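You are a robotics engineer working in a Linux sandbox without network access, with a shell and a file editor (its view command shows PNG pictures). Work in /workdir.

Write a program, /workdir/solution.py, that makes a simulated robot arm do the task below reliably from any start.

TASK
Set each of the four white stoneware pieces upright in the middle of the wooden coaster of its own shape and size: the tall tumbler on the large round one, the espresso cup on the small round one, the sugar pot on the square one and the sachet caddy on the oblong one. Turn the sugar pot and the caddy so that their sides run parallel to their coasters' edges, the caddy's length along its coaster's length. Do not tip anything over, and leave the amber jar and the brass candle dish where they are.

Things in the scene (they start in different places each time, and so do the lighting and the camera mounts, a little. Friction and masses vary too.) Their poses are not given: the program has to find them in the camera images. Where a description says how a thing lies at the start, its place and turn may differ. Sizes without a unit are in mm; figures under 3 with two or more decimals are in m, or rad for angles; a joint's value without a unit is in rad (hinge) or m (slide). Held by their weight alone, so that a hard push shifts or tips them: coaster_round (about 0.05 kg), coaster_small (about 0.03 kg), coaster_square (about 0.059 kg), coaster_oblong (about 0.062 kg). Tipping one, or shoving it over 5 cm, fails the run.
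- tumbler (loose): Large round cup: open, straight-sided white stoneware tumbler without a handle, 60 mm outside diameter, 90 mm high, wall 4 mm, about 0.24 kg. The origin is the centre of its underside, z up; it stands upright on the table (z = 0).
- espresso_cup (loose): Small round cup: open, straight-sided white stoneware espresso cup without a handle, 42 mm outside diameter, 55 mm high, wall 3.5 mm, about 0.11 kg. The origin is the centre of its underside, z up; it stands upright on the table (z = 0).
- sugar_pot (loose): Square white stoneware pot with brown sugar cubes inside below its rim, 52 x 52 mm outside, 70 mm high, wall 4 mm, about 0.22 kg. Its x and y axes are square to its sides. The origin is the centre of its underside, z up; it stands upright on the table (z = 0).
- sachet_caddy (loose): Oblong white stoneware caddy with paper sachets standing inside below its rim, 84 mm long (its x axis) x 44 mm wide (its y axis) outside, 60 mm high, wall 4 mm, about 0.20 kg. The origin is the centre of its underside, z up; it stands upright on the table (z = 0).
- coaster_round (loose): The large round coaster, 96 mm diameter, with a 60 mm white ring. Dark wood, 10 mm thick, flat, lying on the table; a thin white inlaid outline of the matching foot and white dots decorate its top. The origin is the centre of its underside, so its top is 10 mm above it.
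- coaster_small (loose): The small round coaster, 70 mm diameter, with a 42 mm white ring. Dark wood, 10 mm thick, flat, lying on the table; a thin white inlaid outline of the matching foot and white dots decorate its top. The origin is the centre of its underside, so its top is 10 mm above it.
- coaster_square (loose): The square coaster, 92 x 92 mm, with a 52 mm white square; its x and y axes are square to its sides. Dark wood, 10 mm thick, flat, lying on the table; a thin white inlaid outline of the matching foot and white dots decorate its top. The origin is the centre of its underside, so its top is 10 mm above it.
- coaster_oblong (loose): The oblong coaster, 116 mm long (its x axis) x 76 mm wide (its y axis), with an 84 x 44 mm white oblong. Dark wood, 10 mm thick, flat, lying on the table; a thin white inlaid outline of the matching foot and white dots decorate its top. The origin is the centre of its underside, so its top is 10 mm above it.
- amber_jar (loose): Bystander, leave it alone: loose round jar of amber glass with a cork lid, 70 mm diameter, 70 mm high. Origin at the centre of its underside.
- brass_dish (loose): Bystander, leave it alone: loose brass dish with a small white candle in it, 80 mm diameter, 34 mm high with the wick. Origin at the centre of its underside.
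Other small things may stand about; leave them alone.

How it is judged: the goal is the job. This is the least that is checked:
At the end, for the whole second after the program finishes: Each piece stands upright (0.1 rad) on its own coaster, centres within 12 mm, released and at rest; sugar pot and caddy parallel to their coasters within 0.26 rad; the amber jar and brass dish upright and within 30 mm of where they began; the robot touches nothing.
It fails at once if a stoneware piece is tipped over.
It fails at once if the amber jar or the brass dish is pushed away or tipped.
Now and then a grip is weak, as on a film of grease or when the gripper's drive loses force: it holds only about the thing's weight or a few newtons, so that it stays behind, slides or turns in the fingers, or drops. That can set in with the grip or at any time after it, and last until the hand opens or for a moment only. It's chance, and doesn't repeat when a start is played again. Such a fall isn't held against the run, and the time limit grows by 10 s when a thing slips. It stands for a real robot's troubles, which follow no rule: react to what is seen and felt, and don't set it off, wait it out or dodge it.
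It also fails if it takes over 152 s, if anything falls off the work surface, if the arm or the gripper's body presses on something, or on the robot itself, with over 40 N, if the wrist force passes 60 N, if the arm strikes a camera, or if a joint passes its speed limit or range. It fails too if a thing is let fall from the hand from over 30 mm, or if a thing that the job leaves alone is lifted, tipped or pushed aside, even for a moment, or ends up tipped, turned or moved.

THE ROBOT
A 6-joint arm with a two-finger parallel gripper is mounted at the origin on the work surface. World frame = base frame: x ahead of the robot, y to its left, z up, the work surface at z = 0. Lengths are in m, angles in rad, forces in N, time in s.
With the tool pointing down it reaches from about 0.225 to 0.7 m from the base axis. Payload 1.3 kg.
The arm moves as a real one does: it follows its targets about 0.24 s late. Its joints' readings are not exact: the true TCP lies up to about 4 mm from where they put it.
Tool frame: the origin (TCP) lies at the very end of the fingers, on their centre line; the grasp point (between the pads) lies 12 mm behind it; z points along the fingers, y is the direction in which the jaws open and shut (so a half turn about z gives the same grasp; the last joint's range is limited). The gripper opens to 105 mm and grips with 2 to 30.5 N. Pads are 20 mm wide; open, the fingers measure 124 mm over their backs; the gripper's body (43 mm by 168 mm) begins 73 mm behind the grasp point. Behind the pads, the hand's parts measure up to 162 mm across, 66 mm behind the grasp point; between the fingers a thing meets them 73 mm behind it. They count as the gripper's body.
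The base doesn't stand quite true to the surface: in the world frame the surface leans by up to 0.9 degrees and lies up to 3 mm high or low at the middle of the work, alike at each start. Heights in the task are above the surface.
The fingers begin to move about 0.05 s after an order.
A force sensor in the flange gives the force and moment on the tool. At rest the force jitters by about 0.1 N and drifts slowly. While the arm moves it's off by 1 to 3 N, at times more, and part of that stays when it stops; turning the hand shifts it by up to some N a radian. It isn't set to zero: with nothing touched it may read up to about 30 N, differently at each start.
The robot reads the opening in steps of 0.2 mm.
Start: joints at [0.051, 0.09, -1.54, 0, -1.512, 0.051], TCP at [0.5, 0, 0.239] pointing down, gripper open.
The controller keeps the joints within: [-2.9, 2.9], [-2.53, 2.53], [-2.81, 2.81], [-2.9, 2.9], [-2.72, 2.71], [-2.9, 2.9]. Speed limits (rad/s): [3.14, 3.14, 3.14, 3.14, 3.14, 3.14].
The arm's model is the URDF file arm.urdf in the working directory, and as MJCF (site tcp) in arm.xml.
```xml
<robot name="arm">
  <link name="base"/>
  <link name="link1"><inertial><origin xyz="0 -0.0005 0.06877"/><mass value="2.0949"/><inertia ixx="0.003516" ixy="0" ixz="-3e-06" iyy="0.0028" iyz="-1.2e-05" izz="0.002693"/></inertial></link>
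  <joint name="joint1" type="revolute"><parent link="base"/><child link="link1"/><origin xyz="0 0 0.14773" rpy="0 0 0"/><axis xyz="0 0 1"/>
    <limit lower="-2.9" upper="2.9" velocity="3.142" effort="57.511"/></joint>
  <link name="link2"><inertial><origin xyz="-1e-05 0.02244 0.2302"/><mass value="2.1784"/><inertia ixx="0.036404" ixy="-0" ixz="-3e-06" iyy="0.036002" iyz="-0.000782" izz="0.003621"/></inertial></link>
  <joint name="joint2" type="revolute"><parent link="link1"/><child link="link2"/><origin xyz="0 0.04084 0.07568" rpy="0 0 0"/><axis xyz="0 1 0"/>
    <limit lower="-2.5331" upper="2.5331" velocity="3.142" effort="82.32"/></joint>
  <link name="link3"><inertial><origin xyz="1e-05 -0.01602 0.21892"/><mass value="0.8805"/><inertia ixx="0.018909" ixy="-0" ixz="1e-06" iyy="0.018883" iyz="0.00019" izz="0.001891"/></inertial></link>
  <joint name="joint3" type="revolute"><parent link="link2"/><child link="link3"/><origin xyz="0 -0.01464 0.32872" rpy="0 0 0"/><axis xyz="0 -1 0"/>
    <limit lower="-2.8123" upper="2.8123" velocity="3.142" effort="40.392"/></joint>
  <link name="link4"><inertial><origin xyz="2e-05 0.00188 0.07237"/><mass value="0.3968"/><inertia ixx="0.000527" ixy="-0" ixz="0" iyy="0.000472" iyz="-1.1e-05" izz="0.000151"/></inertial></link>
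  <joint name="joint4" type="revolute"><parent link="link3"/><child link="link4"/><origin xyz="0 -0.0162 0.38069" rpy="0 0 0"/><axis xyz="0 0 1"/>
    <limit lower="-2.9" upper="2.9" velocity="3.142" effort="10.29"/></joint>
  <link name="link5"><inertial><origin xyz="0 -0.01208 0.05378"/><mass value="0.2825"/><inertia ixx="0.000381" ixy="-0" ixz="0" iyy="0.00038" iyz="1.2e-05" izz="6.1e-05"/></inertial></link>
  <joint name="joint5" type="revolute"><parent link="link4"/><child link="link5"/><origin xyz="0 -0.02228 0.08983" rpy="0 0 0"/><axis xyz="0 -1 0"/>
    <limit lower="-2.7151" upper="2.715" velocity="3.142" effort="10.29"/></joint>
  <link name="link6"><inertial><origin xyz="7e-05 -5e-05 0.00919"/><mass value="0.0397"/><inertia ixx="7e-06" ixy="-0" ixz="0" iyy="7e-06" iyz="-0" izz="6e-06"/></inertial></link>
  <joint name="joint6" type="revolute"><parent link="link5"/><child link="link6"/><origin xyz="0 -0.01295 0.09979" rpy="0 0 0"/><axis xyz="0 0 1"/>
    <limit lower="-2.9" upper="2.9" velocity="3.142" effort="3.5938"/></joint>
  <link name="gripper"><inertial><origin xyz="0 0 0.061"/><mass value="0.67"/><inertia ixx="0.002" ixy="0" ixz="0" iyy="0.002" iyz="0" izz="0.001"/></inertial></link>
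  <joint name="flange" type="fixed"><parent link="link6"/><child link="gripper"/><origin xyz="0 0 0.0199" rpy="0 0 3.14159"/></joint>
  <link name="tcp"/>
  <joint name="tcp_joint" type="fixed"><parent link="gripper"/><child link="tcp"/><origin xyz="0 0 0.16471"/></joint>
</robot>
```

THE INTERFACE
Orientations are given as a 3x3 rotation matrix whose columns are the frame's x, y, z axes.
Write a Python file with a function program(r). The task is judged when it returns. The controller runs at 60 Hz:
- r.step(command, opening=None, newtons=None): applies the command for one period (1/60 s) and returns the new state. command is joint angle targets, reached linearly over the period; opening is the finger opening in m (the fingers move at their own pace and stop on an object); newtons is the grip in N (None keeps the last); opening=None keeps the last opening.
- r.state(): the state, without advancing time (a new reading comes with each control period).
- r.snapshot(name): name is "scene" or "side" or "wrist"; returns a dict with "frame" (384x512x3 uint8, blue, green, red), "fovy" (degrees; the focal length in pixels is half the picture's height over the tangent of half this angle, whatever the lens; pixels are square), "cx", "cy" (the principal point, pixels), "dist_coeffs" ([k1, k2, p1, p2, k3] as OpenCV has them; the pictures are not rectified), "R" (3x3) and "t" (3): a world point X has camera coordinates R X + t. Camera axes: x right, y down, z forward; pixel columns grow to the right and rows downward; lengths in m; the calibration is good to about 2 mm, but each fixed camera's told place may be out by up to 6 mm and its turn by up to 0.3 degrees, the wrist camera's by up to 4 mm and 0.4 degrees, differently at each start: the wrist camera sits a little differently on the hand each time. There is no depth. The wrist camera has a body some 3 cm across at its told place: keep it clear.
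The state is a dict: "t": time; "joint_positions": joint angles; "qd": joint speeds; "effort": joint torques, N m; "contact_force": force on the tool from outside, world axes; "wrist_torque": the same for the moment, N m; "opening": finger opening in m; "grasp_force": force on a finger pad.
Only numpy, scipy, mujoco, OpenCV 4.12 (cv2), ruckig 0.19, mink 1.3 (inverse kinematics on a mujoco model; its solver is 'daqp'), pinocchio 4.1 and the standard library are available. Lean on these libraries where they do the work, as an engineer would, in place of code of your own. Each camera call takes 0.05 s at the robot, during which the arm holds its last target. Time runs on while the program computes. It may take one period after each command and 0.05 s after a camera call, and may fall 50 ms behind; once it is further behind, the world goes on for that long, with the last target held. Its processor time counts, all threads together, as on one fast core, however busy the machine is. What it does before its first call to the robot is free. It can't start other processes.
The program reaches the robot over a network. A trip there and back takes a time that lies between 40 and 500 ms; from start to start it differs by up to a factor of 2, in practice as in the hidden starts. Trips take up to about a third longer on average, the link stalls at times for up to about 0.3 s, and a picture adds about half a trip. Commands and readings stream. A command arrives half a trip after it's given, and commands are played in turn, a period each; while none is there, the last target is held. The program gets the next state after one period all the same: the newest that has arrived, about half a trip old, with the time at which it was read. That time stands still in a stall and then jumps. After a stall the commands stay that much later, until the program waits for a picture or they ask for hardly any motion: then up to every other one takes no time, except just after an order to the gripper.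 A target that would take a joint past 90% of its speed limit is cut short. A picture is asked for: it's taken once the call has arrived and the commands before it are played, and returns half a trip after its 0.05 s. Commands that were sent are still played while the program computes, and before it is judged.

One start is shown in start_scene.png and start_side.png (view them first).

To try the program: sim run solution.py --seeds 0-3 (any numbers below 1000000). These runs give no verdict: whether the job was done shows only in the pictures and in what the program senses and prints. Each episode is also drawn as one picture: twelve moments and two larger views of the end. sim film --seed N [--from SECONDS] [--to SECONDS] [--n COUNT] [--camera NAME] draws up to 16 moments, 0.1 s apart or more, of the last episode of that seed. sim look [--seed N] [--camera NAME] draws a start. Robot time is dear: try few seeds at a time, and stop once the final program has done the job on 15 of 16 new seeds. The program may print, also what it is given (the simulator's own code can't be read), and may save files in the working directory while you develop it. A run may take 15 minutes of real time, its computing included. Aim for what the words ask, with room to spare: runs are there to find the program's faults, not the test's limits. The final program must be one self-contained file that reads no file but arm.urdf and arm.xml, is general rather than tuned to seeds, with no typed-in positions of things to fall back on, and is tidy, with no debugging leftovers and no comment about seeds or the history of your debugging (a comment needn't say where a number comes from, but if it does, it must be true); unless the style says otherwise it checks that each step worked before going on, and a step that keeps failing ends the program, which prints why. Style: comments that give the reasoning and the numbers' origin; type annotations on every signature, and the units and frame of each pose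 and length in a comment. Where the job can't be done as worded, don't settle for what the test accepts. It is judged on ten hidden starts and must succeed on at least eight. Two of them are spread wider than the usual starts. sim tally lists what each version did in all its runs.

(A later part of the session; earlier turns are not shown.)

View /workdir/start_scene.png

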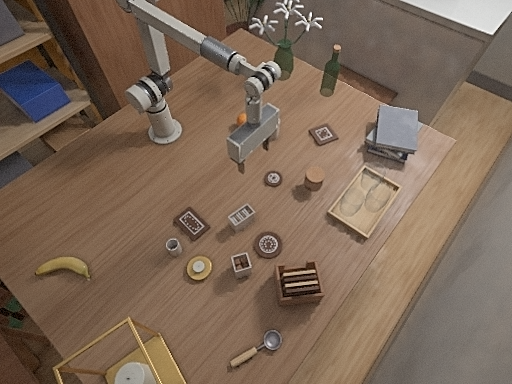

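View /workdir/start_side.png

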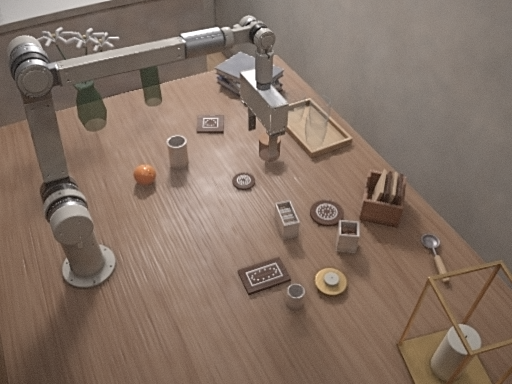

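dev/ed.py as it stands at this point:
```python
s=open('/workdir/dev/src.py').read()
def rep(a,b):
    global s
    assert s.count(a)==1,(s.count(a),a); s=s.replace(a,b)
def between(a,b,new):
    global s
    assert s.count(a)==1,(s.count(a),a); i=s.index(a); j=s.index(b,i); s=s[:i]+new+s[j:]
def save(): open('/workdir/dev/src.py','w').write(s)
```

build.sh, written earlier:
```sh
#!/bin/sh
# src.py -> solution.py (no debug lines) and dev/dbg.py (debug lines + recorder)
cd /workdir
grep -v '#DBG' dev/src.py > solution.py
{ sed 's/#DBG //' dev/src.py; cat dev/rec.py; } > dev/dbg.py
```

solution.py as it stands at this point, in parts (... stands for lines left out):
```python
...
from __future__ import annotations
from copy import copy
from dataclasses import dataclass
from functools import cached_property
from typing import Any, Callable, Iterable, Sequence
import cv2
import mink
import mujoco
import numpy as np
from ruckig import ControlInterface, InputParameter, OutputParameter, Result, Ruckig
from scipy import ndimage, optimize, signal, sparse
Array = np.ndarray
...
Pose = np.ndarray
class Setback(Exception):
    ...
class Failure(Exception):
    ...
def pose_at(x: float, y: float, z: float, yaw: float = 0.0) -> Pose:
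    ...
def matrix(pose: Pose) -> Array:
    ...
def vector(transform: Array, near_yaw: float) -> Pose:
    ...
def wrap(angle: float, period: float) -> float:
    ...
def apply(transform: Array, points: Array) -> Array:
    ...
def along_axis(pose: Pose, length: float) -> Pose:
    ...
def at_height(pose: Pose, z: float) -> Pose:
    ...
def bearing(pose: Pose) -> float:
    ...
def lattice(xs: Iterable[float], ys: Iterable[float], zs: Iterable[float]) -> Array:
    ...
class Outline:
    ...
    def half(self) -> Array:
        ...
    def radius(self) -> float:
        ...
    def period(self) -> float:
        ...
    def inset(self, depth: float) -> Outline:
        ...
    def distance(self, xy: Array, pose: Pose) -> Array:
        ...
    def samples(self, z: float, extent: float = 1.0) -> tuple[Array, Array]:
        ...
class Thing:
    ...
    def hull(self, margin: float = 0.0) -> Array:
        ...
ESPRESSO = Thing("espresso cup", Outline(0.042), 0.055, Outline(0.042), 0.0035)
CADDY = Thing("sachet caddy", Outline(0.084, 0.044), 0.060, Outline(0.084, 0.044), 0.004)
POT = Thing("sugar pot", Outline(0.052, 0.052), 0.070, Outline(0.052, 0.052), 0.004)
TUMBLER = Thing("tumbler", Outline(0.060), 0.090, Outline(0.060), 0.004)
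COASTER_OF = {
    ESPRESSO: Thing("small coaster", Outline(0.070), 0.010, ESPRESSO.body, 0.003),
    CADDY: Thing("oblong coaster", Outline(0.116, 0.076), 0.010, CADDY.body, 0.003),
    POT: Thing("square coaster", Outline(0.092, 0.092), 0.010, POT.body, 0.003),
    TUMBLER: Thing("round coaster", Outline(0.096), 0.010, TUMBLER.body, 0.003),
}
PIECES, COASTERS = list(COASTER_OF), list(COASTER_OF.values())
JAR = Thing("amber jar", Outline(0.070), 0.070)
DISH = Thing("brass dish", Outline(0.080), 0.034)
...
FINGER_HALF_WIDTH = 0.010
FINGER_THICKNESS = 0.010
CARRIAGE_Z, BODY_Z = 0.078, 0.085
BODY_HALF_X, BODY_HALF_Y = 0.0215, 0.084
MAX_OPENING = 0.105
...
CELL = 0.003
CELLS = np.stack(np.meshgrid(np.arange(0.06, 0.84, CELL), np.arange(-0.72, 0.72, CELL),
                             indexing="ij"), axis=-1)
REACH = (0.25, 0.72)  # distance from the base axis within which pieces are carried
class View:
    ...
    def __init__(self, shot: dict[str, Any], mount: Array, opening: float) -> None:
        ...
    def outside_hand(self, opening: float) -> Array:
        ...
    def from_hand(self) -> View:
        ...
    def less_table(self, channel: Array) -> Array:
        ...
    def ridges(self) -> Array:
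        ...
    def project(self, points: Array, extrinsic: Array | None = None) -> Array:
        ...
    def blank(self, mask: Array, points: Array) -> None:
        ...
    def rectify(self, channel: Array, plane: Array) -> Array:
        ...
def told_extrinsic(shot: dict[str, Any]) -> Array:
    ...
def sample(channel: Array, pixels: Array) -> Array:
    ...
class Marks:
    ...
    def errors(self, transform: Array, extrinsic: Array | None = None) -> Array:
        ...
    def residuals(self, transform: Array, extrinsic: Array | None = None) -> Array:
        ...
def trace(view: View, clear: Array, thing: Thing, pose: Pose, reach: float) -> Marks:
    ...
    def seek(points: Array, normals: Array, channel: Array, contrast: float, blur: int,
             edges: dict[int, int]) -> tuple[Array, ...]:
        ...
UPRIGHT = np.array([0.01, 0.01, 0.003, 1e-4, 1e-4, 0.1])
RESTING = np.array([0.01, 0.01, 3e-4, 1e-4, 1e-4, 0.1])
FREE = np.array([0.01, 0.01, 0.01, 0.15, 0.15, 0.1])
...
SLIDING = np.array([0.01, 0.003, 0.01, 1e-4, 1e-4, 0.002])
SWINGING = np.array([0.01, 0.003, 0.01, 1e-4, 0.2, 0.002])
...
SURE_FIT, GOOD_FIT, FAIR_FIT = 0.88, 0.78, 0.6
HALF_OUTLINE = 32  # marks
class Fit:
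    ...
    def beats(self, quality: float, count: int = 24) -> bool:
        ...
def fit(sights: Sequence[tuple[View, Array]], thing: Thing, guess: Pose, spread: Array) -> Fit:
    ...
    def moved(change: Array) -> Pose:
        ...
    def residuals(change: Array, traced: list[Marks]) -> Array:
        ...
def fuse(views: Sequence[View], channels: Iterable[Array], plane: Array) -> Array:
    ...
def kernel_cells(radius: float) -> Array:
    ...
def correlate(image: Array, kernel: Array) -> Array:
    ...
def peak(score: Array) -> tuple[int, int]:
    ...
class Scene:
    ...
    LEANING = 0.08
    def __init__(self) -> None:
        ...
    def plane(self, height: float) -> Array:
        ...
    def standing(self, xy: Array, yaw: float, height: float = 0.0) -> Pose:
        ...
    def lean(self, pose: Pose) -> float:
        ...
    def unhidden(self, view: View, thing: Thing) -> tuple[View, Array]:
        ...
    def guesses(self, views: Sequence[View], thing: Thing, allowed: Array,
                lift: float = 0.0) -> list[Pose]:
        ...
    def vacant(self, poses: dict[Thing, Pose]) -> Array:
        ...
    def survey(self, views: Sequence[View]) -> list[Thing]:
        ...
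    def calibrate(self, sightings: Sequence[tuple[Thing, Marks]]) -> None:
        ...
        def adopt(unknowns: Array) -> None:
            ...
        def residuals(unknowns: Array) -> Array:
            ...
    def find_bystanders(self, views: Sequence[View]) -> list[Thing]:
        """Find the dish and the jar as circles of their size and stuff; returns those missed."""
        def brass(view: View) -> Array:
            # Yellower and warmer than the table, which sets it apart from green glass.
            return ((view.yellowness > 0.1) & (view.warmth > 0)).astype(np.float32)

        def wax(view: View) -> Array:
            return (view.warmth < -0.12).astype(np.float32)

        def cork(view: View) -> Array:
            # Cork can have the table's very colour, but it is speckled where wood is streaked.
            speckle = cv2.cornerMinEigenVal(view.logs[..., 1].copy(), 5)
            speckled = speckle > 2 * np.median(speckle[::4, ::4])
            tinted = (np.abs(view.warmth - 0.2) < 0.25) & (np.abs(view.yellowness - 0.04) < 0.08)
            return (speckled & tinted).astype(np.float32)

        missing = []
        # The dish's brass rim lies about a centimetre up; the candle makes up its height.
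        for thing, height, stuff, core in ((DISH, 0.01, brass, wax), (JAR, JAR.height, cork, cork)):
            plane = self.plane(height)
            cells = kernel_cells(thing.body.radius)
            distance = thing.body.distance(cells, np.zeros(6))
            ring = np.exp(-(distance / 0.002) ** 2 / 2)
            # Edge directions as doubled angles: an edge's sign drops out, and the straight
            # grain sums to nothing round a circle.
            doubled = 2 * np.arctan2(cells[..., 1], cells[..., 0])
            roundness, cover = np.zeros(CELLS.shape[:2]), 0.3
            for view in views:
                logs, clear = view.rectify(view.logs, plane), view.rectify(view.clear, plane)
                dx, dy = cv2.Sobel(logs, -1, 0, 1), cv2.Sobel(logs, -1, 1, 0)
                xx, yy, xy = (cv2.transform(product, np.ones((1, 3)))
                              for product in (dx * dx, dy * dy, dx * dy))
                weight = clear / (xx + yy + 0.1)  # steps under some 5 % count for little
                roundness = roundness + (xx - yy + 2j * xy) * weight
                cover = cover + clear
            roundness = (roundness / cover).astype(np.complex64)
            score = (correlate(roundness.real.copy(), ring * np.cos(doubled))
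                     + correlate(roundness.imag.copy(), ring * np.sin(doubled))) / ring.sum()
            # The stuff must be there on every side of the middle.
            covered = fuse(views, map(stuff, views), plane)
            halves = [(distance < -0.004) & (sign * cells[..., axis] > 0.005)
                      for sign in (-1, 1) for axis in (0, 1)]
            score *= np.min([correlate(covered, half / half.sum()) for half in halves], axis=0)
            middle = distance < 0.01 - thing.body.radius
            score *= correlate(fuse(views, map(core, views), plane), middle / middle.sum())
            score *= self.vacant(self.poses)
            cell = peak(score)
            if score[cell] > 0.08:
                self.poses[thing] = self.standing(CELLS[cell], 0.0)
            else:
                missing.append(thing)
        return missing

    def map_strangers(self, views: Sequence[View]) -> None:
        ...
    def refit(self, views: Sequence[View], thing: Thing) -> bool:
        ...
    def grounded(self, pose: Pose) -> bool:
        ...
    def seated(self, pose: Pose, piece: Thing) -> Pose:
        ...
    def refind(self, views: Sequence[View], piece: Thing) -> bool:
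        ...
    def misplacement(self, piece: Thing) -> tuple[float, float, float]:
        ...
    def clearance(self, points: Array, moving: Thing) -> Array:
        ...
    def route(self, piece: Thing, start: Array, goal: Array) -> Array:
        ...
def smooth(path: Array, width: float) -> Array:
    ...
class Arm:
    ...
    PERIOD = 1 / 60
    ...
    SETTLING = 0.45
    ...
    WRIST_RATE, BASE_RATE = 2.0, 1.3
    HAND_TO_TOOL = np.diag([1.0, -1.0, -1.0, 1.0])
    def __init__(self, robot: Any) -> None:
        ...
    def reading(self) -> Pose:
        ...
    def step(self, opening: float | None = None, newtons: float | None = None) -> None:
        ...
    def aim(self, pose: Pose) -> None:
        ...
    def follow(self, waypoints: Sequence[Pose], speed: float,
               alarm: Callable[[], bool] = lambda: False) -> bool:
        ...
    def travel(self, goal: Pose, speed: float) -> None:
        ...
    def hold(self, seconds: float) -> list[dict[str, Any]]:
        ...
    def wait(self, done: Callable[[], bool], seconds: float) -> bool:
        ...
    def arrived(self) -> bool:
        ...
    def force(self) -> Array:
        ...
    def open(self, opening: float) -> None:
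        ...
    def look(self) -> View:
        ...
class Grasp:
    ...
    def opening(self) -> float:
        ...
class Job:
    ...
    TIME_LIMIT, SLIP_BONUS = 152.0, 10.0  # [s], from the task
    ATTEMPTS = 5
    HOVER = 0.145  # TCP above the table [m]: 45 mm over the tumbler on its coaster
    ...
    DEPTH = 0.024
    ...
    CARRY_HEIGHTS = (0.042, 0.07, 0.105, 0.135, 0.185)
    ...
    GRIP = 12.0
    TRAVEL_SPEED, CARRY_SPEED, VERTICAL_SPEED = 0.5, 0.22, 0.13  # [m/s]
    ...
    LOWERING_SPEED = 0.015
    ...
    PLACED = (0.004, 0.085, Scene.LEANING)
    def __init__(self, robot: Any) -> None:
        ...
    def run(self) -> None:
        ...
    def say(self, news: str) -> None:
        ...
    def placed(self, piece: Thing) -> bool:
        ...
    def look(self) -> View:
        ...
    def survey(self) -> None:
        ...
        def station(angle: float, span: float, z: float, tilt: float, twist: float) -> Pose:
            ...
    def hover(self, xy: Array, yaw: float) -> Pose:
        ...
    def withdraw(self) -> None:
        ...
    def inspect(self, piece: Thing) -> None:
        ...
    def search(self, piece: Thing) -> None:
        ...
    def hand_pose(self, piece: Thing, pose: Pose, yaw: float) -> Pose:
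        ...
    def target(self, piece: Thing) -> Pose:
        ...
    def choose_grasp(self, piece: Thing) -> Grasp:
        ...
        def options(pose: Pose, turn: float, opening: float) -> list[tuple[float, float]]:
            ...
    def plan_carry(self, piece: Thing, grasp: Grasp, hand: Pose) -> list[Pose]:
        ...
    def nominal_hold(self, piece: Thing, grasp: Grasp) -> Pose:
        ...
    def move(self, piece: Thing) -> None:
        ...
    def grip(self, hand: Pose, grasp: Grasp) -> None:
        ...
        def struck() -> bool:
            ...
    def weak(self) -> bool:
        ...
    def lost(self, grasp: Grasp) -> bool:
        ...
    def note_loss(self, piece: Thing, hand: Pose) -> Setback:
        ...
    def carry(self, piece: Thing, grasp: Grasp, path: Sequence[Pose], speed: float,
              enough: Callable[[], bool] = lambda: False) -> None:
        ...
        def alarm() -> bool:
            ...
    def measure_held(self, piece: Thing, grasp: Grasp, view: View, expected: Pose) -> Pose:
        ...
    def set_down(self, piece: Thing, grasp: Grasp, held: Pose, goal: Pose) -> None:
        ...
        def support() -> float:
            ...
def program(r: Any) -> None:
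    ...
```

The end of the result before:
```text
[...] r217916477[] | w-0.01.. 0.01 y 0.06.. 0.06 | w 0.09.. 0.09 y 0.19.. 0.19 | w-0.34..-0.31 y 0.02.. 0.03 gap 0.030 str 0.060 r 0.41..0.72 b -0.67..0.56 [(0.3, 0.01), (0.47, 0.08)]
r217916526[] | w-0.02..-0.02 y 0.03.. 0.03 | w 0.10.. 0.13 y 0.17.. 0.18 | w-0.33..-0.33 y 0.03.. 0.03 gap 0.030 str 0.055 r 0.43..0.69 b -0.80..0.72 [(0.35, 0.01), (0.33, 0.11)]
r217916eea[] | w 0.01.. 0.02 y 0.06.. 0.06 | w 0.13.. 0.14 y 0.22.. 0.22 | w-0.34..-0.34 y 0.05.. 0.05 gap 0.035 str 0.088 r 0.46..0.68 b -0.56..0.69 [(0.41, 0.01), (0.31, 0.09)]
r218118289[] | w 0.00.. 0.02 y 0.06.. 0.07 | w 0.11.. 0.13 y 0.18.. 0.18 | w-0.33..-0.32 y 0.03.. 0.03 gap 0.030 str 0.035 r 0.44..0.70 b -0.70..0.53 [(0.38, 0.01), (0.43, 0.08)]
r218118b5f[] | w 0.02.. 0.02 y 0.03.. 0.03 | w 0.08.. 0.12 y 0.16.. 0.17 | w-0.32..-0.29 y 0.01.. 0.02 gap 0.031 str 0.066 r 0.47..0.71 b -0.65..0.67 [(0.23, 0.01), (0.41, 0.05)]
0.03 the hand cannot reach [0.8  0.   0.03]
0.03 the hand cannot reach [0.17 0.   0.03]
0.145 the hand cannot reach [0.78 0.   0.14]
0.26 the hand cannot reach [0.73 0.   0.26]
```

```bash
cd /workdir; python - <<'E'
import sys; sys.path.insert(0,'dev')
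from ed import *
between('''        def brass(view''','''        missing = []''','''        # The limits leave room round what the pictures show: brass has a yellowness of 0.11 to
        # 0.23, wax a warmth of about -0.33, and cork lies within 0.07 of the table in both.
        def brass(view: View) -> Array:
            return ((view.yellowness > 0.06) & (view.warmth > -0.05)).astype(np.float32)

        def wax(view: View) -> Array:
            return (view.warmth < -0.12).astype(np.float32)

        def cork(view: View) -> Array:
            # What sets it apart is that it is speckled, where wood is streaked.
            speckle = cv2.cornerMinEigenVal(np.exp(view.logs[..., 1]), 5)
            speckled = speckle > 2 * np.median(speckle[::4, ::4])
            tinted = (np.abs(view.warmth) < 0.2) & (np.abs(view.yellowness - 0.04) < 0.1)
            return (speckled & tinted).astype(np.float32)

''')
save()
E
sh dev/build.sh; python dev/t10.py | sed 's/|.*gap/gap/' | head -10
```

```text
r17041890[] gap 0.033 str 0.035 r 0.44..0.71 b -0.50..0.73 [(0.41, 0.01), (0.5, 0.07)]
r17042241[] gap 0.033 str 0.048 r 0.45..0.70 b -0.75..0.73 [(0.4, 0.02), (0.52, 0.08)]
r17669522[] gap 0.034 str 0.043 r 0.44..0.71 b -0.51..0.57 [(0.36, 0.01), (0.54, 0.15)]
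r17669524[] gap 0.050 str 0.081 r 0.48..0.67 b -0.86..0.74 [(0.4, 0.0), (0.4, 0.1)]
r2179160d0[] gap 0.033 str 0.033 r 0.50..0.70 b -0.76..0.77 [(0.38, 0.01), (0.49, 0.07)]
r217916477[] gap 0.033 str 0.060 r 0.41..0.72 b -0.67..0.56 [(0.31, 0.01), (0.54, 0.06)]
r217916526[] gap 0.030 str 0.055 r 0.43..0.69 b -0.80..0.72 [(0.37, 0.01), (0.49, 0.06)]
r217916eea[] gap 0.035 str 0.088 r 0.46..0.68 b -0.56..0.69 [(0.42, 0.01), (0.54, 0.06)]
r218118289[] gap 0.030 str 0.035 r 0.44..0.70 b -0.70..0.53 [(0.42, 0.01), (0.56, 0.07)]
r218118b5f[] gap 0.031 str 0.066 r 0.47..0.71 b -0.65..0.67 [(0.24, 0.01), (0.53, 0.06)]
```

```bash
cd /workdir; sed -n 1,560p solution.py
```

```bash
cd /workdir; sed -n 561,850p solution.py
```

```bash
cd /workdir; sed -n '851,$p' solution.py; awk 'length>100{n++} END{print n, NR}' solution.py
```

```text
"""Set four stoneware pieces on their coasters.

The wrist camera surveys the table and is calibrated on what it sees. Each piece is then
looked at from close by, gripped near its rim, carried low round the other things, measured
in the hand, lowered until the coaster is felt, released and checked from above.

Units: metres, radians, newtons and seconds; pixels where it says so.
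Frames: the base frame is the world frame. A thing's frame has its origin in the middle of
its underside, z up and x along its length. The hand frame is the tool frame turned half
round about x: origin at the TCP, z up along the fingers, the jaws moving along y.
"""
from __future__ import annotations

from copy import copy
from dataclasses import dataclass
from functools import cached_property
from typing import Any, Callable, Iterable, Sequence

import cv2
import mink
import mujoco
import numpy as np
from ruckig import ControlInterface, InputParameter, OutputParameter, Result, Ruckig
from scipy import ndimage, optimize, signal, sparse

Array = np.ndarray
# x, y, z [m], lean about x and about y [rad] and yaw [rad], in the base frame. The yaw is
# not wrapped, so that a hand pose also says which way round the last joint has turned.
Pose = np.ndarray


class Setback(Exception):
    """A step went wrong in a way that another try can mend."""


class Failure(Exception):
    """The job cannot go on."""


# ---------------------------------------------------------------------------- geometry

def pose_at(x: float, y: float, z: float, yaw: float = 0.0) -> Pose:
    """An upright pose [m, rad; base frame]."""
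    return np.array([x, y, z, 0.0, 0.0, yaw])


def matrix(pose: Pose) -> Array:
    """The 4x4 transform from the pose's own frame to the frame it is given in."""
    c, s = np.cos(pose[5]), np.sin(pose[5])
    leaning = cv2.Rodrigues(np.array([pose[3], pose[4], 0.0]))[0]
    transform = np.eye(4)
    transform[:3, :3] = leaning @ [[c, -s, 0], [s, c, 0], [0, 0, 1]]
    transform[:3, 3] = pose[:3]
    return transform


def vector(transform: Array, near_yaw: float) -> Pose:
    """The inverse of matrix(), with the yaw taken within half a turn of near_yaw."""
    axis = np.cross([0, 0, 1], transform[:3, 2])
    lean = axis / np.sinc(np.arccos(np.clip(transform[2, 2], -1, 1)) / np.pi)
    turn = cv2.Rodrigues(lean)[0].T @ transform[:3, :3]
    yaw = np.arctan2(turn[1, 0], turn[0, 0])
    return np.r_[transform[:3, 3], lean[:2], near_yaw + wrap(yaw - near_yaw, 2 * np.pi)]


def wrap(angle: float, period: float) -> float:
    """The equivalent angle nearest to zero; period 0 stands for a round thing."""
    return (angle + period / 2) % period - period / 2 if period else 0.0


def apply(transform: Array, points: Array) -> Array:
    """Points [m] carried through a 4x4 transform."""
    return points @ transform[:3, :3].T + transform[:3, 3]


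def along_axis(pose: Pose, length: float) -> Pose:
    """The pose moved by length [m] along its own z axis."""
    return np.r_[pose[:3] + length * matrix(pose)[:3, 2], pose[3:]]


def at_height(pose: Pose, z: float) -> Pose:
    """The pose moved straight up or down to z [m, base frame]."""
    return np.r_[pose[:2], z, pose[3:]]


def bearing(pose: Pose) -> float:
    """The direction [rad] in which the pose lies from the base axis."""
    return float(np.arctan2(pose[1], pose[0]))


def lattice(xs: Iterable[float], ys: Iterable[float], zs: Iterable[float]) -> Array:
    """All points with the given coordinates [m]."""
    return np.array([[x, y, z] for x in xs for y in ys for z in zs])


# -------------------------------------------------------------------------- the things

@dataclass(frozen=True)
class Outline:
    """A rectangle or, without a width, a circle [m], centred in a thing's frame."""

    length: float
    width: float | None = None

    @property
    def half(self) -> Array:
        """Half the extent along x and y [m]."""
        return np.array([self.length, self.width or self.length]) / 2

    @property
    def radius(self) -> float:
        """Radius of the enclosing circle [m]."""
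        return float(np.hypot(*self.half)) if self.width else self.length / 2

    @property
    def period(self) -> float:
        """The least turn [rad] that maps the outline on itself; 0 for a circle."""
        return {None: 0.0, self.length: np.pi / 2}.get(self.width, np.pi)

    def inset(self, depth: float) -> Outline:
        """The outline drawn depth [m] further in."""
        return Outline(self.length - 2 * depth, self.width and self.width - 2 * depth)

    def distance(self, xy: Array, pose: Pose) -> Array:
        """Distance [m] of points xy from the outline at pose (same frame); negative inside."""
        c, s = np.cos(pose[5]), np.sin(pose[5])
        local = (xy - pose[:2]) @ [[c, -s], [s, c]]
        if self.width is None:
            return np.linalg.norm(local, axis=-1) - self.radius
        beyond = np.abs(local) - self.half
        return np.linalg.norm(np.maximum(beyond, 0), axis=-1) + np.minimum(beyond.max(axis=-1), 0)

    def samples(self, z: float, extent: float = 1.0) -> tuple[Array, Array]:
        """64 points at height z [m, thing's frame] and their outward normals.

        extent is the share of each side of a rectangle that the points cover.
        """
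        if self.width is None:
            angles = np.arange(64) * np.pi / 32
            normals = np.c_[np.cos(angles), np.sin(angles)]
            points = normals * self.radius
        else:
            normals = np.repeat([[1.0, 0], [0, 1], [-1, 0], [0, -1]], 16, axis=0)
            sideways = np.tile(np.linspace(-extent, extent, 16), 4)[:, None] * normals[:, ::-1]
            points = (normals + sideways) * self.half
        return np.c_[points, np.full(64, z)], np.c_[normals, np.zeros(64)]


@dataclass(frozen=True)
class Thing:
    """An upright prism [m], with the white band on its top if it has one.

    A piece's band is its rim, a coaster's is its inlay; `band` is the band's outer outline.
    """

    name: str
    body: Outline
    height: float
    band: Outline | None = None
    band_width: float = 0.0

    def hull(self, margin: float = 0.0) -> Array:
        """Points round the foot and the top [m, thing's frame], margin further out."""
        outline = self.body.inset(-margin)
        return np.vstack([outline.samples(z)[0] for z in (0.0, self.height + margin)])


# Sizes from the task, but for the inlays' width of 3 mm, which is read from the pictures.
ESPRESSO = Thing("espresso cup", Outline(0.042), 0.055, Outline(0.042), 0.0035)
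CADDY = Thing("sachet caddy", Outline(0.084, 0.044), 0.060, Outline(0.084, 0.044), 0.004)
POT = Thing("sugar pot", Outline(0.052, 0.052), 0.070, Outline(0.052, 0.052), 0.004)
TUMBLER = Thing("tumbler", Outline(0.060), 0.090, Outline(0.060), 0.004)
COASTER_OF = {
    ESPRESSO: Thing("small coaster", Outline(0.070), 0.010, ESPRESSO.body, 0.003),
    CADDY: Thing("oblong coaster", Outline(0.116, 0.076), 0.010, CADDY.body, 0.003),
    POT: Thing("square coaster", Outline(0.092, 0.092), 0.010, POT.body, 0.003),
    TUMBLER: Thing("round coaster", Outline(0.096), 0.010, TUMBLER.body, 0.003),
}
PIECES, COASTERS = list(COASTER_OF), list(COASTER_OF.values())
JAR = Thing("amber jar", Outline(0.070), 0.070)
DISH = Thing("brass dish", Outline(0.080), 0.034)

# The hand [m, hand frame], from the task's figures.
FINGER_HALF_WIDTH = 0.010
FINGER_THICKNESS = 0.010
CARRIAGE_Z, BODY_Z = 0.078, 0.085
BODY_HALF_X, BODY_HALF_Y = 0.0215, 0.084
MAX_OPENING = 0.105

# The map of the table [m, base frame]: the arm's reach ahead, and half a hand beyond.
CELL = 0.003
CELLS = np.stack(np.meshgrid(np.arange(0.06, 0.84, CELL), np.arange(-0.72, 0.72, CELL),
                             indexing="ij"), axis=-1)
REACH = (0.25, 0.72)  # distance from the base axis within which pieces are carried


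# ---------------------------------------------------------------------------- pictures

class View:
    """An undistorted picture from the wrist camera, and where it was taken from."""

    def __init__(self, shot: dict[str, Any], mount: Array, opening: float) -> None:
        """mount takes the hand frame to the camera's; opening [m] places the fingers."""
        rows, cols = shot["frame"].shape[:2]
        focal = rows / 2 / np.tan(np.radians(shot["fovy"]) / 2)
        self.intrinsic = np.array([[focal, 0, shot["cx"]], [0, focal, shot["cy"]], [0, 0, 1]])
        maps = cv2.initUndistortRectifyMap(self.intrinsic, np.asarray(shot["dist_coeffs"]), None,
                                           self.intrinsic, (cols, rows), cv2.CV_32FC1)
        image = cv2.remap(shot["frame"], *maps, cv2.INTER_CUBIC, borderMode=cv2.BORDER_REPLICATE)
        self.told = told_extrinsic(shot)
        self.extrinsic = self.told  # base frame to camera frame; Scene corrects it
        self.hand = np.linalg.inv(self.told) @ mount  # hand frame to base frame

        self.size = rows, cols
        self.clear = self.outside_hand(opening)

        # White differs most from wood in blue. Ratios of colours are blind to shadows; they
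        # are taken relative to the table, which fills most of every picture.
        self.blue = image[..., 0].astype(np.float32)
        self.logs = np.log(cv2.GaussianBlur(image.astype(np.float32), (0, 0), 0.8) + 1)
        b, g, r = cv2.split(self.logs)
        self.warmth = self.less_table(r - b)
        self.yellowness = self.less_table(2 * g - r - b)

    def outside_hand(self, opening: float) -> Array:
        """A mask that is 1 where a hand with this opening [m] hides nothing."""
        mask = np.zeros(self.size, np.float32)
        mask[3:-3, 3:-3] = 1
        slack = 0.004  # the camera's told place may be out by this much
        inner, outer = opening / 2 - slack, opening / 2 + FINGER_THICKNESS + slack
        parts = [lattice((-BODY_HALF_X, BODY_HALF_X), (-0.1, 0.1), (BODY_Z, 0.1))]
        for side in (-1, 1):
            parts.append(lattice((-FINGER_HALF_WIDTH - slack, FINGER_HALF_WIDTH + slack),
                                 (side * inner, side * outer), (-slack, BODY_Z)))
            parts.append(lattice((-BODY_HALF_X, BODY_HALF_X), (side * inner, side * 0.1),
                                 (CARRIAGE_Z - slack, BODY_Z)))
        for part in parts:
            self.blank(mask, apply(self.hand, part))
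        return mask

    def from_hand(self) -> View:
        """The same picture, with the hand frame standing in for the base frame."""
        view = copy(self)
        view.extrinsic, view.hand = self.extrinsic @ self.hand, np.eye(4)
        return view

    def less_table(self, channel: Array) -> Array:
        """The channel less its median."""
        return channel - np.median(channel[::4, ::4][self.clear[::4, ::4] > 0])

    @cached_property
    def ridges(self) -> Array:
        """Near 1 on thin white lines, near 0 elsewhere."""
        disc = cv2.getStructuringElement(cv2.MORPH_ELLIPSE, (9, 9))
        excess = cv2.morphologyEx(self.blue, cv2.MORPH_TOPHAT, disc)
        return excess / (excess + 30)  # wood grain stays well under 30 grey levels

    def project(self, points: Array, extrinsic: Array | None = None) -> Array:
        """Pixels of points [m, base frame]."""
        rays = apply(self.extrinsic if extrinsic is None else extrinsic, points) @ self.intrinsic.T
        return rays[..., :2] / np.maximum(rays[..., 2:], 1e-3)

    def blank(self, mask: Array, points: Array) -> None:
        """Zero the mask under the convex hull of points [m, base frame]."""
        pixels = np.clip(self.project(points), -1e4, 1e4).astype(np.int32)
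        cv2.fillConvexPoly(mask, cv2.convexHull(pixels), 0)

    def rectify(self, channel: Array, plane: Array) -> Array:
        """The channel on the map's cells, laid in the xy plane of a 4x4 transform."""
        x, y = CELLS[0, 0]
        to_plane = np.array([[0, CELL, x], [CELL, 0, y], [0, 0, 0], [0, 0, 1]])
        homography = self.intrinsic @ (self.extrinsic @ plane @ to_plane)[:3]
        return cv2.warpPerspective(channel, homography, CELLS.shape[1::-1],
                                   flags=cv2.INTER_LINEAR | cv2.WARP_INVERSE_MAP)


def told_extrinsic(shot: dict[str, Any]) -> Array:
    """The 4x4 transform from the base frame to the camera's, as the robot tells it."""
    return np.vstack([np.c_[shot["R"], shot["t"]], [0, 0, 0, 1]])


def sample(channel: Array, pixels: Array) -> Array:
    """The channel at a 2-D array of pixel positions; 0 outside the picture."""
    return cv2.remap(channel, pixels.astype(np.float32), None, cv2.INTER_LINEAR)


@dataclass
class Marks:
    """Where points of a thing's outline were found in one view."""

    view: View
    points: Array   # [m, thing's frame]
    pixels: Array   # where each was found
    normals: Array  # across the outline in the picture; shorter than 1 where it is blurred
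    weights: Array  # 0 to 1: how plain the outline is there
    on_band: Array  # True for the white band, False for a coaster's outer edge

    def errors(self, transform: Array, extrinsic: Array | None = None) -> Array:
        """Misfits across the outline [pixels] with the thing at transform (to base frame)."""
        expected = self.view.project(apply(transform, self.points), extrinsic)
        return ((expected - self.pixels) * self.normals).sum(axis=1)

    def residuals(self, transform: Array, extrinsic: Array | None = None) -> Array:
        """Weighted misfits, flattened beyond about a pixel so that strays pull little."""
        errors = self.errors(transform, extrinsic)
        return self.weights * errors / (1 + (errors / 0.8) ** 2) ** 0.35


def trace(view: View, clear: Array, thing: Thing, pose: Pose, reach: float) -> Marks:
    """Seek the thing's outlines within reach [m] of where pose puts them.

    Only points where the mask `clear` is set are kept.
    """
    transform = matrix(pose)
    pitch = 0.00025  # [m] between the points of a profile across the outline
    span = round(reach / pitch)

    def seek(points: Array, normals: Array, channel: Array, contrast: float, blur: int,
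             edges: dict[int, int]) -> tuple[Array, ...]:
        """edges maps each edge's place [pitches outward] to the sign of its step.

        blur is how many times less sharp than brightness the channel is.
        """
        gap = 4 * blur
        middle = span + max(edges) + gap
        offsets = np.arange(-middle, middle + 1)[:, None] * pitch
        rays = view.project(apply(transform, points[:, None] + normals[:, None] * offsets))
        profile = sample(channel, rays)
        steps = profile[:, 2 * gap:] - profile[:, :-2 * gap]
        steps /= np.abs(steps) + contrast  # two fair edges shall beat a single strong one
        response = sum(sign * steps[:, max(edges) + place:][:, :2 * span + 1]
                       for place, sign in edges.items())
        best = response.argmax(axis=1)
        pixels = rays[np.arange(len(points)), best + middle - span]
        ahead = view.project(apply(transform, points + np.cross([0, 0, pitch], normals)))
        tangents = ahead - rays[:, middle]
        across = tangents[:, ::-1] * [1, -1] / np.linalg.norm(tangents, axis=1, keepdims=True)
        weights = np.clip(response.max(axis=1) / (0.3 * len(edges)), 0, 1)
        weights *= (best > 0) & (best < 2 * span)
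        shown = sample(clear, pixels[:, None])[:, 0] > 0.99
        on_band = np.full(shown.sum(), len(edges) == 2)
        return points[shown], pixels[shown], across[shown] / blur, weights[shown], on_band

    half = round(thing.band_width / 2 / pitch)
    centre_line = thing.band.inset(thing.band_width / 2).samples(thing.height, 0.85)
    found = [seek(*centre_line, view.blue, 40, 1, {-half: 1, half: -1})]
    if thing in COASTERS:
        # The edge from dark wood to yellower table still shows when a piece covers the inlay.
        # Where the coaster's side faces the camera, that edge is the lower one.
        points, normals = thing.body.samples(thing.height, 0.85)
        eye = np.linalg.inv(view.extrinsic @ transform)[:3, 3]
        points[((eye - points) * normals).sum(axis=1) > 0, 2] = 0
        found.append(seek(points, normals, view.yellowness, 0.04, 3, {0: 1}))
    return Marks(view, *(np.concatenate(column) for column in zip(*found)))


# How far a fit may stray from its first guess: x, y, z [m], two leans and yaw [rad].
UPRIGHT = np.array([0.01, 0.01, 0.003, 1e-4, 1e-4, 0.1])
RESTING = np.array([0.01, 0.01, 3e-4, 1e-4, 1e-4, 0.1])
FREE = np.array([0.01, 0.01, 0.01, 0.15, 0.15, 0.1])
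# Between the pads [hand frame] a piece can slide along them, and swing about y only.
SLIDING = np.array([0.01, 0.003, 0.01, 1e-4, 1e-4, 0.002])
SWINGING = np.array([0.01, 0.003, 0.01, 1e-4, 0.2, 0.002])
# True fits mostly score over 0.85 and fits to other things' lines under 0.75. Close up, the
# hand's shadow lowers the score, but there the thing is known to be in sight.
SURE_FIT, GOOD_FIT, FAIR_FIT = 0.88, 0.78, 0.6
HALF_OUTLINE = 32  # marks


@dataclass
class Fit:
    """A thing's pose [base frame] and the marks it was fitted to."""

    pose: Pose
    marks: list[Marks]
    count: int      # how many marks it is judged by
    quality: float  # the share of those that bear it out

    def beats(self, quality: float, count: int = 24) -> bool:
        """Whether the fit is better than quality, over at least count marks."""
        return self.quality > quality and self.count >= count


def fit(sights: Sequence[tuple[View, Array]], thing: Thing, guess: Pose, spread: Array) -> Fit:
    """Fit the thing's outlines in views, each given with its mask of unhidden pixels."""
    top = along_axis(guess, thing.height)  # the band is what is seen, so lean about the top

    def moved(change: Array) -> Pose:
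        return along_axis(top + change * spread, -thing.height)

    def residuals(change: Array, traced: list[Marks]) -> Array:
        transform = matrix(moved(change))
        return np.concatenate([change] + [marks.residuals(transform) for marks in traced])

    change = np.zeros(6)
    for reach in (0.008, 0.004, 0.002):
        traced = [trace(view, clear, thing, moved(change), reach) for view, clear in sights]
        change = optimize.leastsq(residuals, change, (traced,), ftol=1e-3, epsfcn=1e-8,
                                  full_output=True)[0]
    pose = moved(change)
    support = []
    for marks in traced:
        # A mark bears the fit out if it is within about 0.5 pixels and 0.7 mm combined.
        depth = apply(marks.view.extrinsic, pose[:3])[2] - thing.height
        tolerance = np.hypot(0.5, 0.0007 * marks.view.intrinsic[0, 0] / depth)
        errors = marks.errors(matrix(pose)) / tolerance
        support.extend(marks.weights * np.exp(-errors ** 2 / 2))
    # The band is the surer sign, so it alone judges the fit unless it is covered.
    on_band = np.concatenate([marks.on_band for marks in traced])
    if on_band.sum() >= HALF_OUTLINE:
        support = np.array(support)[on_band]
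    return Fit(pose, traced, len(support), float(np.sum(support)) / max(len(support), 1))


def fuse(views: Sequence[View], channels: Iterable[Array], plane: Array) -> Array:
    """The views' mean on the map's cells in a plane; what lies in the plane stays sharp."""
    total = sum(view.rectify(channel * view.clear, plane) for view, channel in zip(views, channels))
    return total / (sum(view.rectify(view.clear, plane) for view in views) + 0.3)


def kernel_cells(radius: float) -> Array:
    """Cell centres [m] of a filter kernel that holds a circle of radius [m] with room round it."""
    count = int(radius / CELL) + 5
    return np.stack(np.meshgrid(*[np.arange(-count, count + 1) * CELL] * 2, indexing="ij"), axis=-1)


def correlate(image: Array, kernel: Array) -> Array:
    """The kernel's response centred on each cell."""
    return signal.fftconvolve(image, kernel[::-1, ::-1].astype(np.float32), mode="same")


def peak(score: Array) -> tuple[int, int]:
    """The cell with the highest score."""
    return np.unravel_index(score.argmax(), score.shape)


# --------------------------------------------------------------------------- the scene

class Scene:
    """What is known of the table and of the things on it [base frame]."""

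    # A foot resting on a coaster's edge leans by at least 10 mm in 84 mm, or 0.12 rad.
    LEANING = 0.08

    def __init__(self) -> None:
        self.poses: dict[Thing, Pose] = {}
        self.correction = np.eye(4)  # told camera frame to true camera frame
        self.surface = np.zeros(6)   # the table's pose under the base axis
        self.stranger_distance = np.zeros(CELLS.shape[:2])  # [m] from each cell

    def plane(self, height: float) -> Array:
        """The 4x4 transform of the plane at height [m] above the table."""
        return matrix(along_axis(self.surface, height))

    def standing(self, xy: Array, yaw: float, height: float = 0.0) -> Pose:
        """The pose of a thing upright at xy [m], its underside height [m] above the table."""
        z, about_x, about_y = self.surface[2:5]
        z += height + about_x * xy[1] - about_y * xy[0]
        return np.array([*xy, z, about_x, about_y, yaw])

    def lean(self, pose: Pose) -> float:
        """The angle [rad] by which the pose leans from the table's normal."""
        return float(np.linalg.norm(pose[3:5] - self.surface[3:5]))

    def unhidden(self, view: View, thing: Thing) -> tuple[View, Array]:
        """The view with a mask of the pixels in which no other piece can hide the thing."""
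        clear = view.clear.copy()
        if thing in COASTERS:
            for other in (*PIECES, JAR):
                view.blank(clear, apply(matrix(self.poses[other]), other.hull(0.002)))
        return view, clear

    def guesses(self, views: Sequence[View], thing: Thing, allowed: Array,
                lift: float = 0.0) -> list[Pose]:
        """Poses on allowed cells, lift [m] above the table, where the band matches best."""
        ridges = fuse(views, (view.ridges for view in views), self.plane(thing.height + lift))
        line = thing.band.inset(thing.band_width / 2)
        yaws = np.arange(0, line.period or 0.1, np.pi / 18)
        scores = []
        for yaw in yaws:
            distance = line.distance(kernel_cells(line.radius), pose_at(0, 0, 0, yaw))
            on, near = (np.exp(-(distance / width) ** 2 / 2) for width in (0.002, 0.005))
            scores.append(correlate(ridges, on / on.sum() - near / near.sum()))
        score = np.where(allowed, np.max(scores, axis=0), -1)
        poses = []
        for _ in range(3):
            cell = peak(score)
            yaw = yaws[np.argmax([layer[cell] for layer in scores])]
            poses.append(self.standing(CELLS[cell], yaw, lift))
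            cv2.circle(score, (int(cell[1]), int(cell[0])), round(0.02 / CELL), -1, cv2.FILLED)
        return poses

    def vacant(self, poses: dict[Thing, Pose]) -> Array:
        """The cells on which no other thing can be centred, given those at poses, are False."""
        vacant = np.ones(CELLS.shape[:2], bool)
        for thing, pose in poses.items():
            near = np.ix_(np.abs(CELLS[:, 0, 0] - pose[0]) < 0.1, np.abs(CELLS[0, :, 1] - pose[1]) < 0.1)
            vacant[near] &= thing.body.distance(CELLS[near], pose) > 0.015
        return vacant

    def survey(self, views: Sequence[View]) -> list[Thing]:
        """Find everything in the views and calibrate on it; returns what was not found."""
        self.poses = {}
        sightings: list[tuple[Thing, Marks]] = []
        # Coasters come first: the small one's ring could pass for the espresso cup's rim.
        for thing in COASTERS + PIECES:
            for guess in self.guesses(views, thing, self.vacant(self.poses)):
                # View by view, since they disagree by millimetres until calibrated.
                fits = [fit([(view, view.clear)], thing, guess, UPRIGHT) for view in views
                        if trace(view, view.clear, thing, guess, 0.002).on_band.sum() >= HALF_OUTLINE]
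                good = [each for each in fits if each.beats(GOOD_FIT)]
                # A tall neighbour may hide it in most views, so one sure fit will also do.
                if 2 * len(good) > len(fits) or any(each.beats(SURE_FIT, 48) for each in good):
                    self.poses[thing] = max(good, key=lambda each: each.count).pose
                    sightings += [(thing, each.marks[0]) for each in good]
                    break
        missing = [thing for thing in COASTERS + PIECES if thing not in self.poses]
        if missing:
            return missing
        self.calibrate(sightings)
        for view in views:
            view.extrinsic = self.correction @ view.told
        missing = self.find_bystanders(views)
        self.map_strangers(views)
        return missing

    def calibrate(self, sightings: Sequence[tuple[Thing, Marks]]) -> None:
        """Adjust the camera's mount, the table's plane and all poses to all marks at once."""
        things, first = list(self.poses), dict(self.poses)
        # Scales of the unknowns [m, rad]; the mount's and the table's are the task's bounds.
        mount_scale = np.array([0.004] * 3 + [0.007] * 3)
        surface_scale = np.array([0.01, 0.016, 0.016])
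        thing_scale = np.array([0.02, 0.02, 0.2])

        def adopt(unknowns: Array) -> None:
            self.correction = matrix(unknowns[:6] * mount_scale)
            self.surface = np.r_[0, 0, unknowns[6:9] * surface_scale, 0]
            for thing, change in zip(things, unknowns[9:].reshape(-1, 3) * thing_scale):
                pose = first[thing]
                self.poses[thing] = self.standing(pose[:2] + change[:2], pose[5] + change[2])

        def residuals(unknowns: Array) -> Array:
            adopt(unknowns)
            transforms = {thing: matrix(pose) for thing, pose in self.poses.items()}
            return np.concatenate([unknowns] + [
                marks.residuals(transforms[thing], self.correction @ marks.view.told)
                for thing, marks in sightings])

        count = 9 + 3 * len(things)
        adopt(optimize.leastsq(residuals, np.zeros(count), ftol=1e-3, epsfcn=1e-8,
                               maxfev=6 * count, full_output=True)[0])

    def find_bystanders(self, views: Sequence[View]) -> list[Thing]:
        """Find the dish and the jar as circles of their size and stuff; returns those missed."""
        # The limits leave room round what the pictures show: brass has a yellowness of 0.11 to
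        # 0.23, wax a warmth of about -0.33, and cork lies within 0.07 of the table in both.
        def brass(view: View) -> Array:
            return ((view.yellowness > 0.06) & (view.warmth > -0.05)).astype(np.float32)

        def wax(view: View) -> Array:
```

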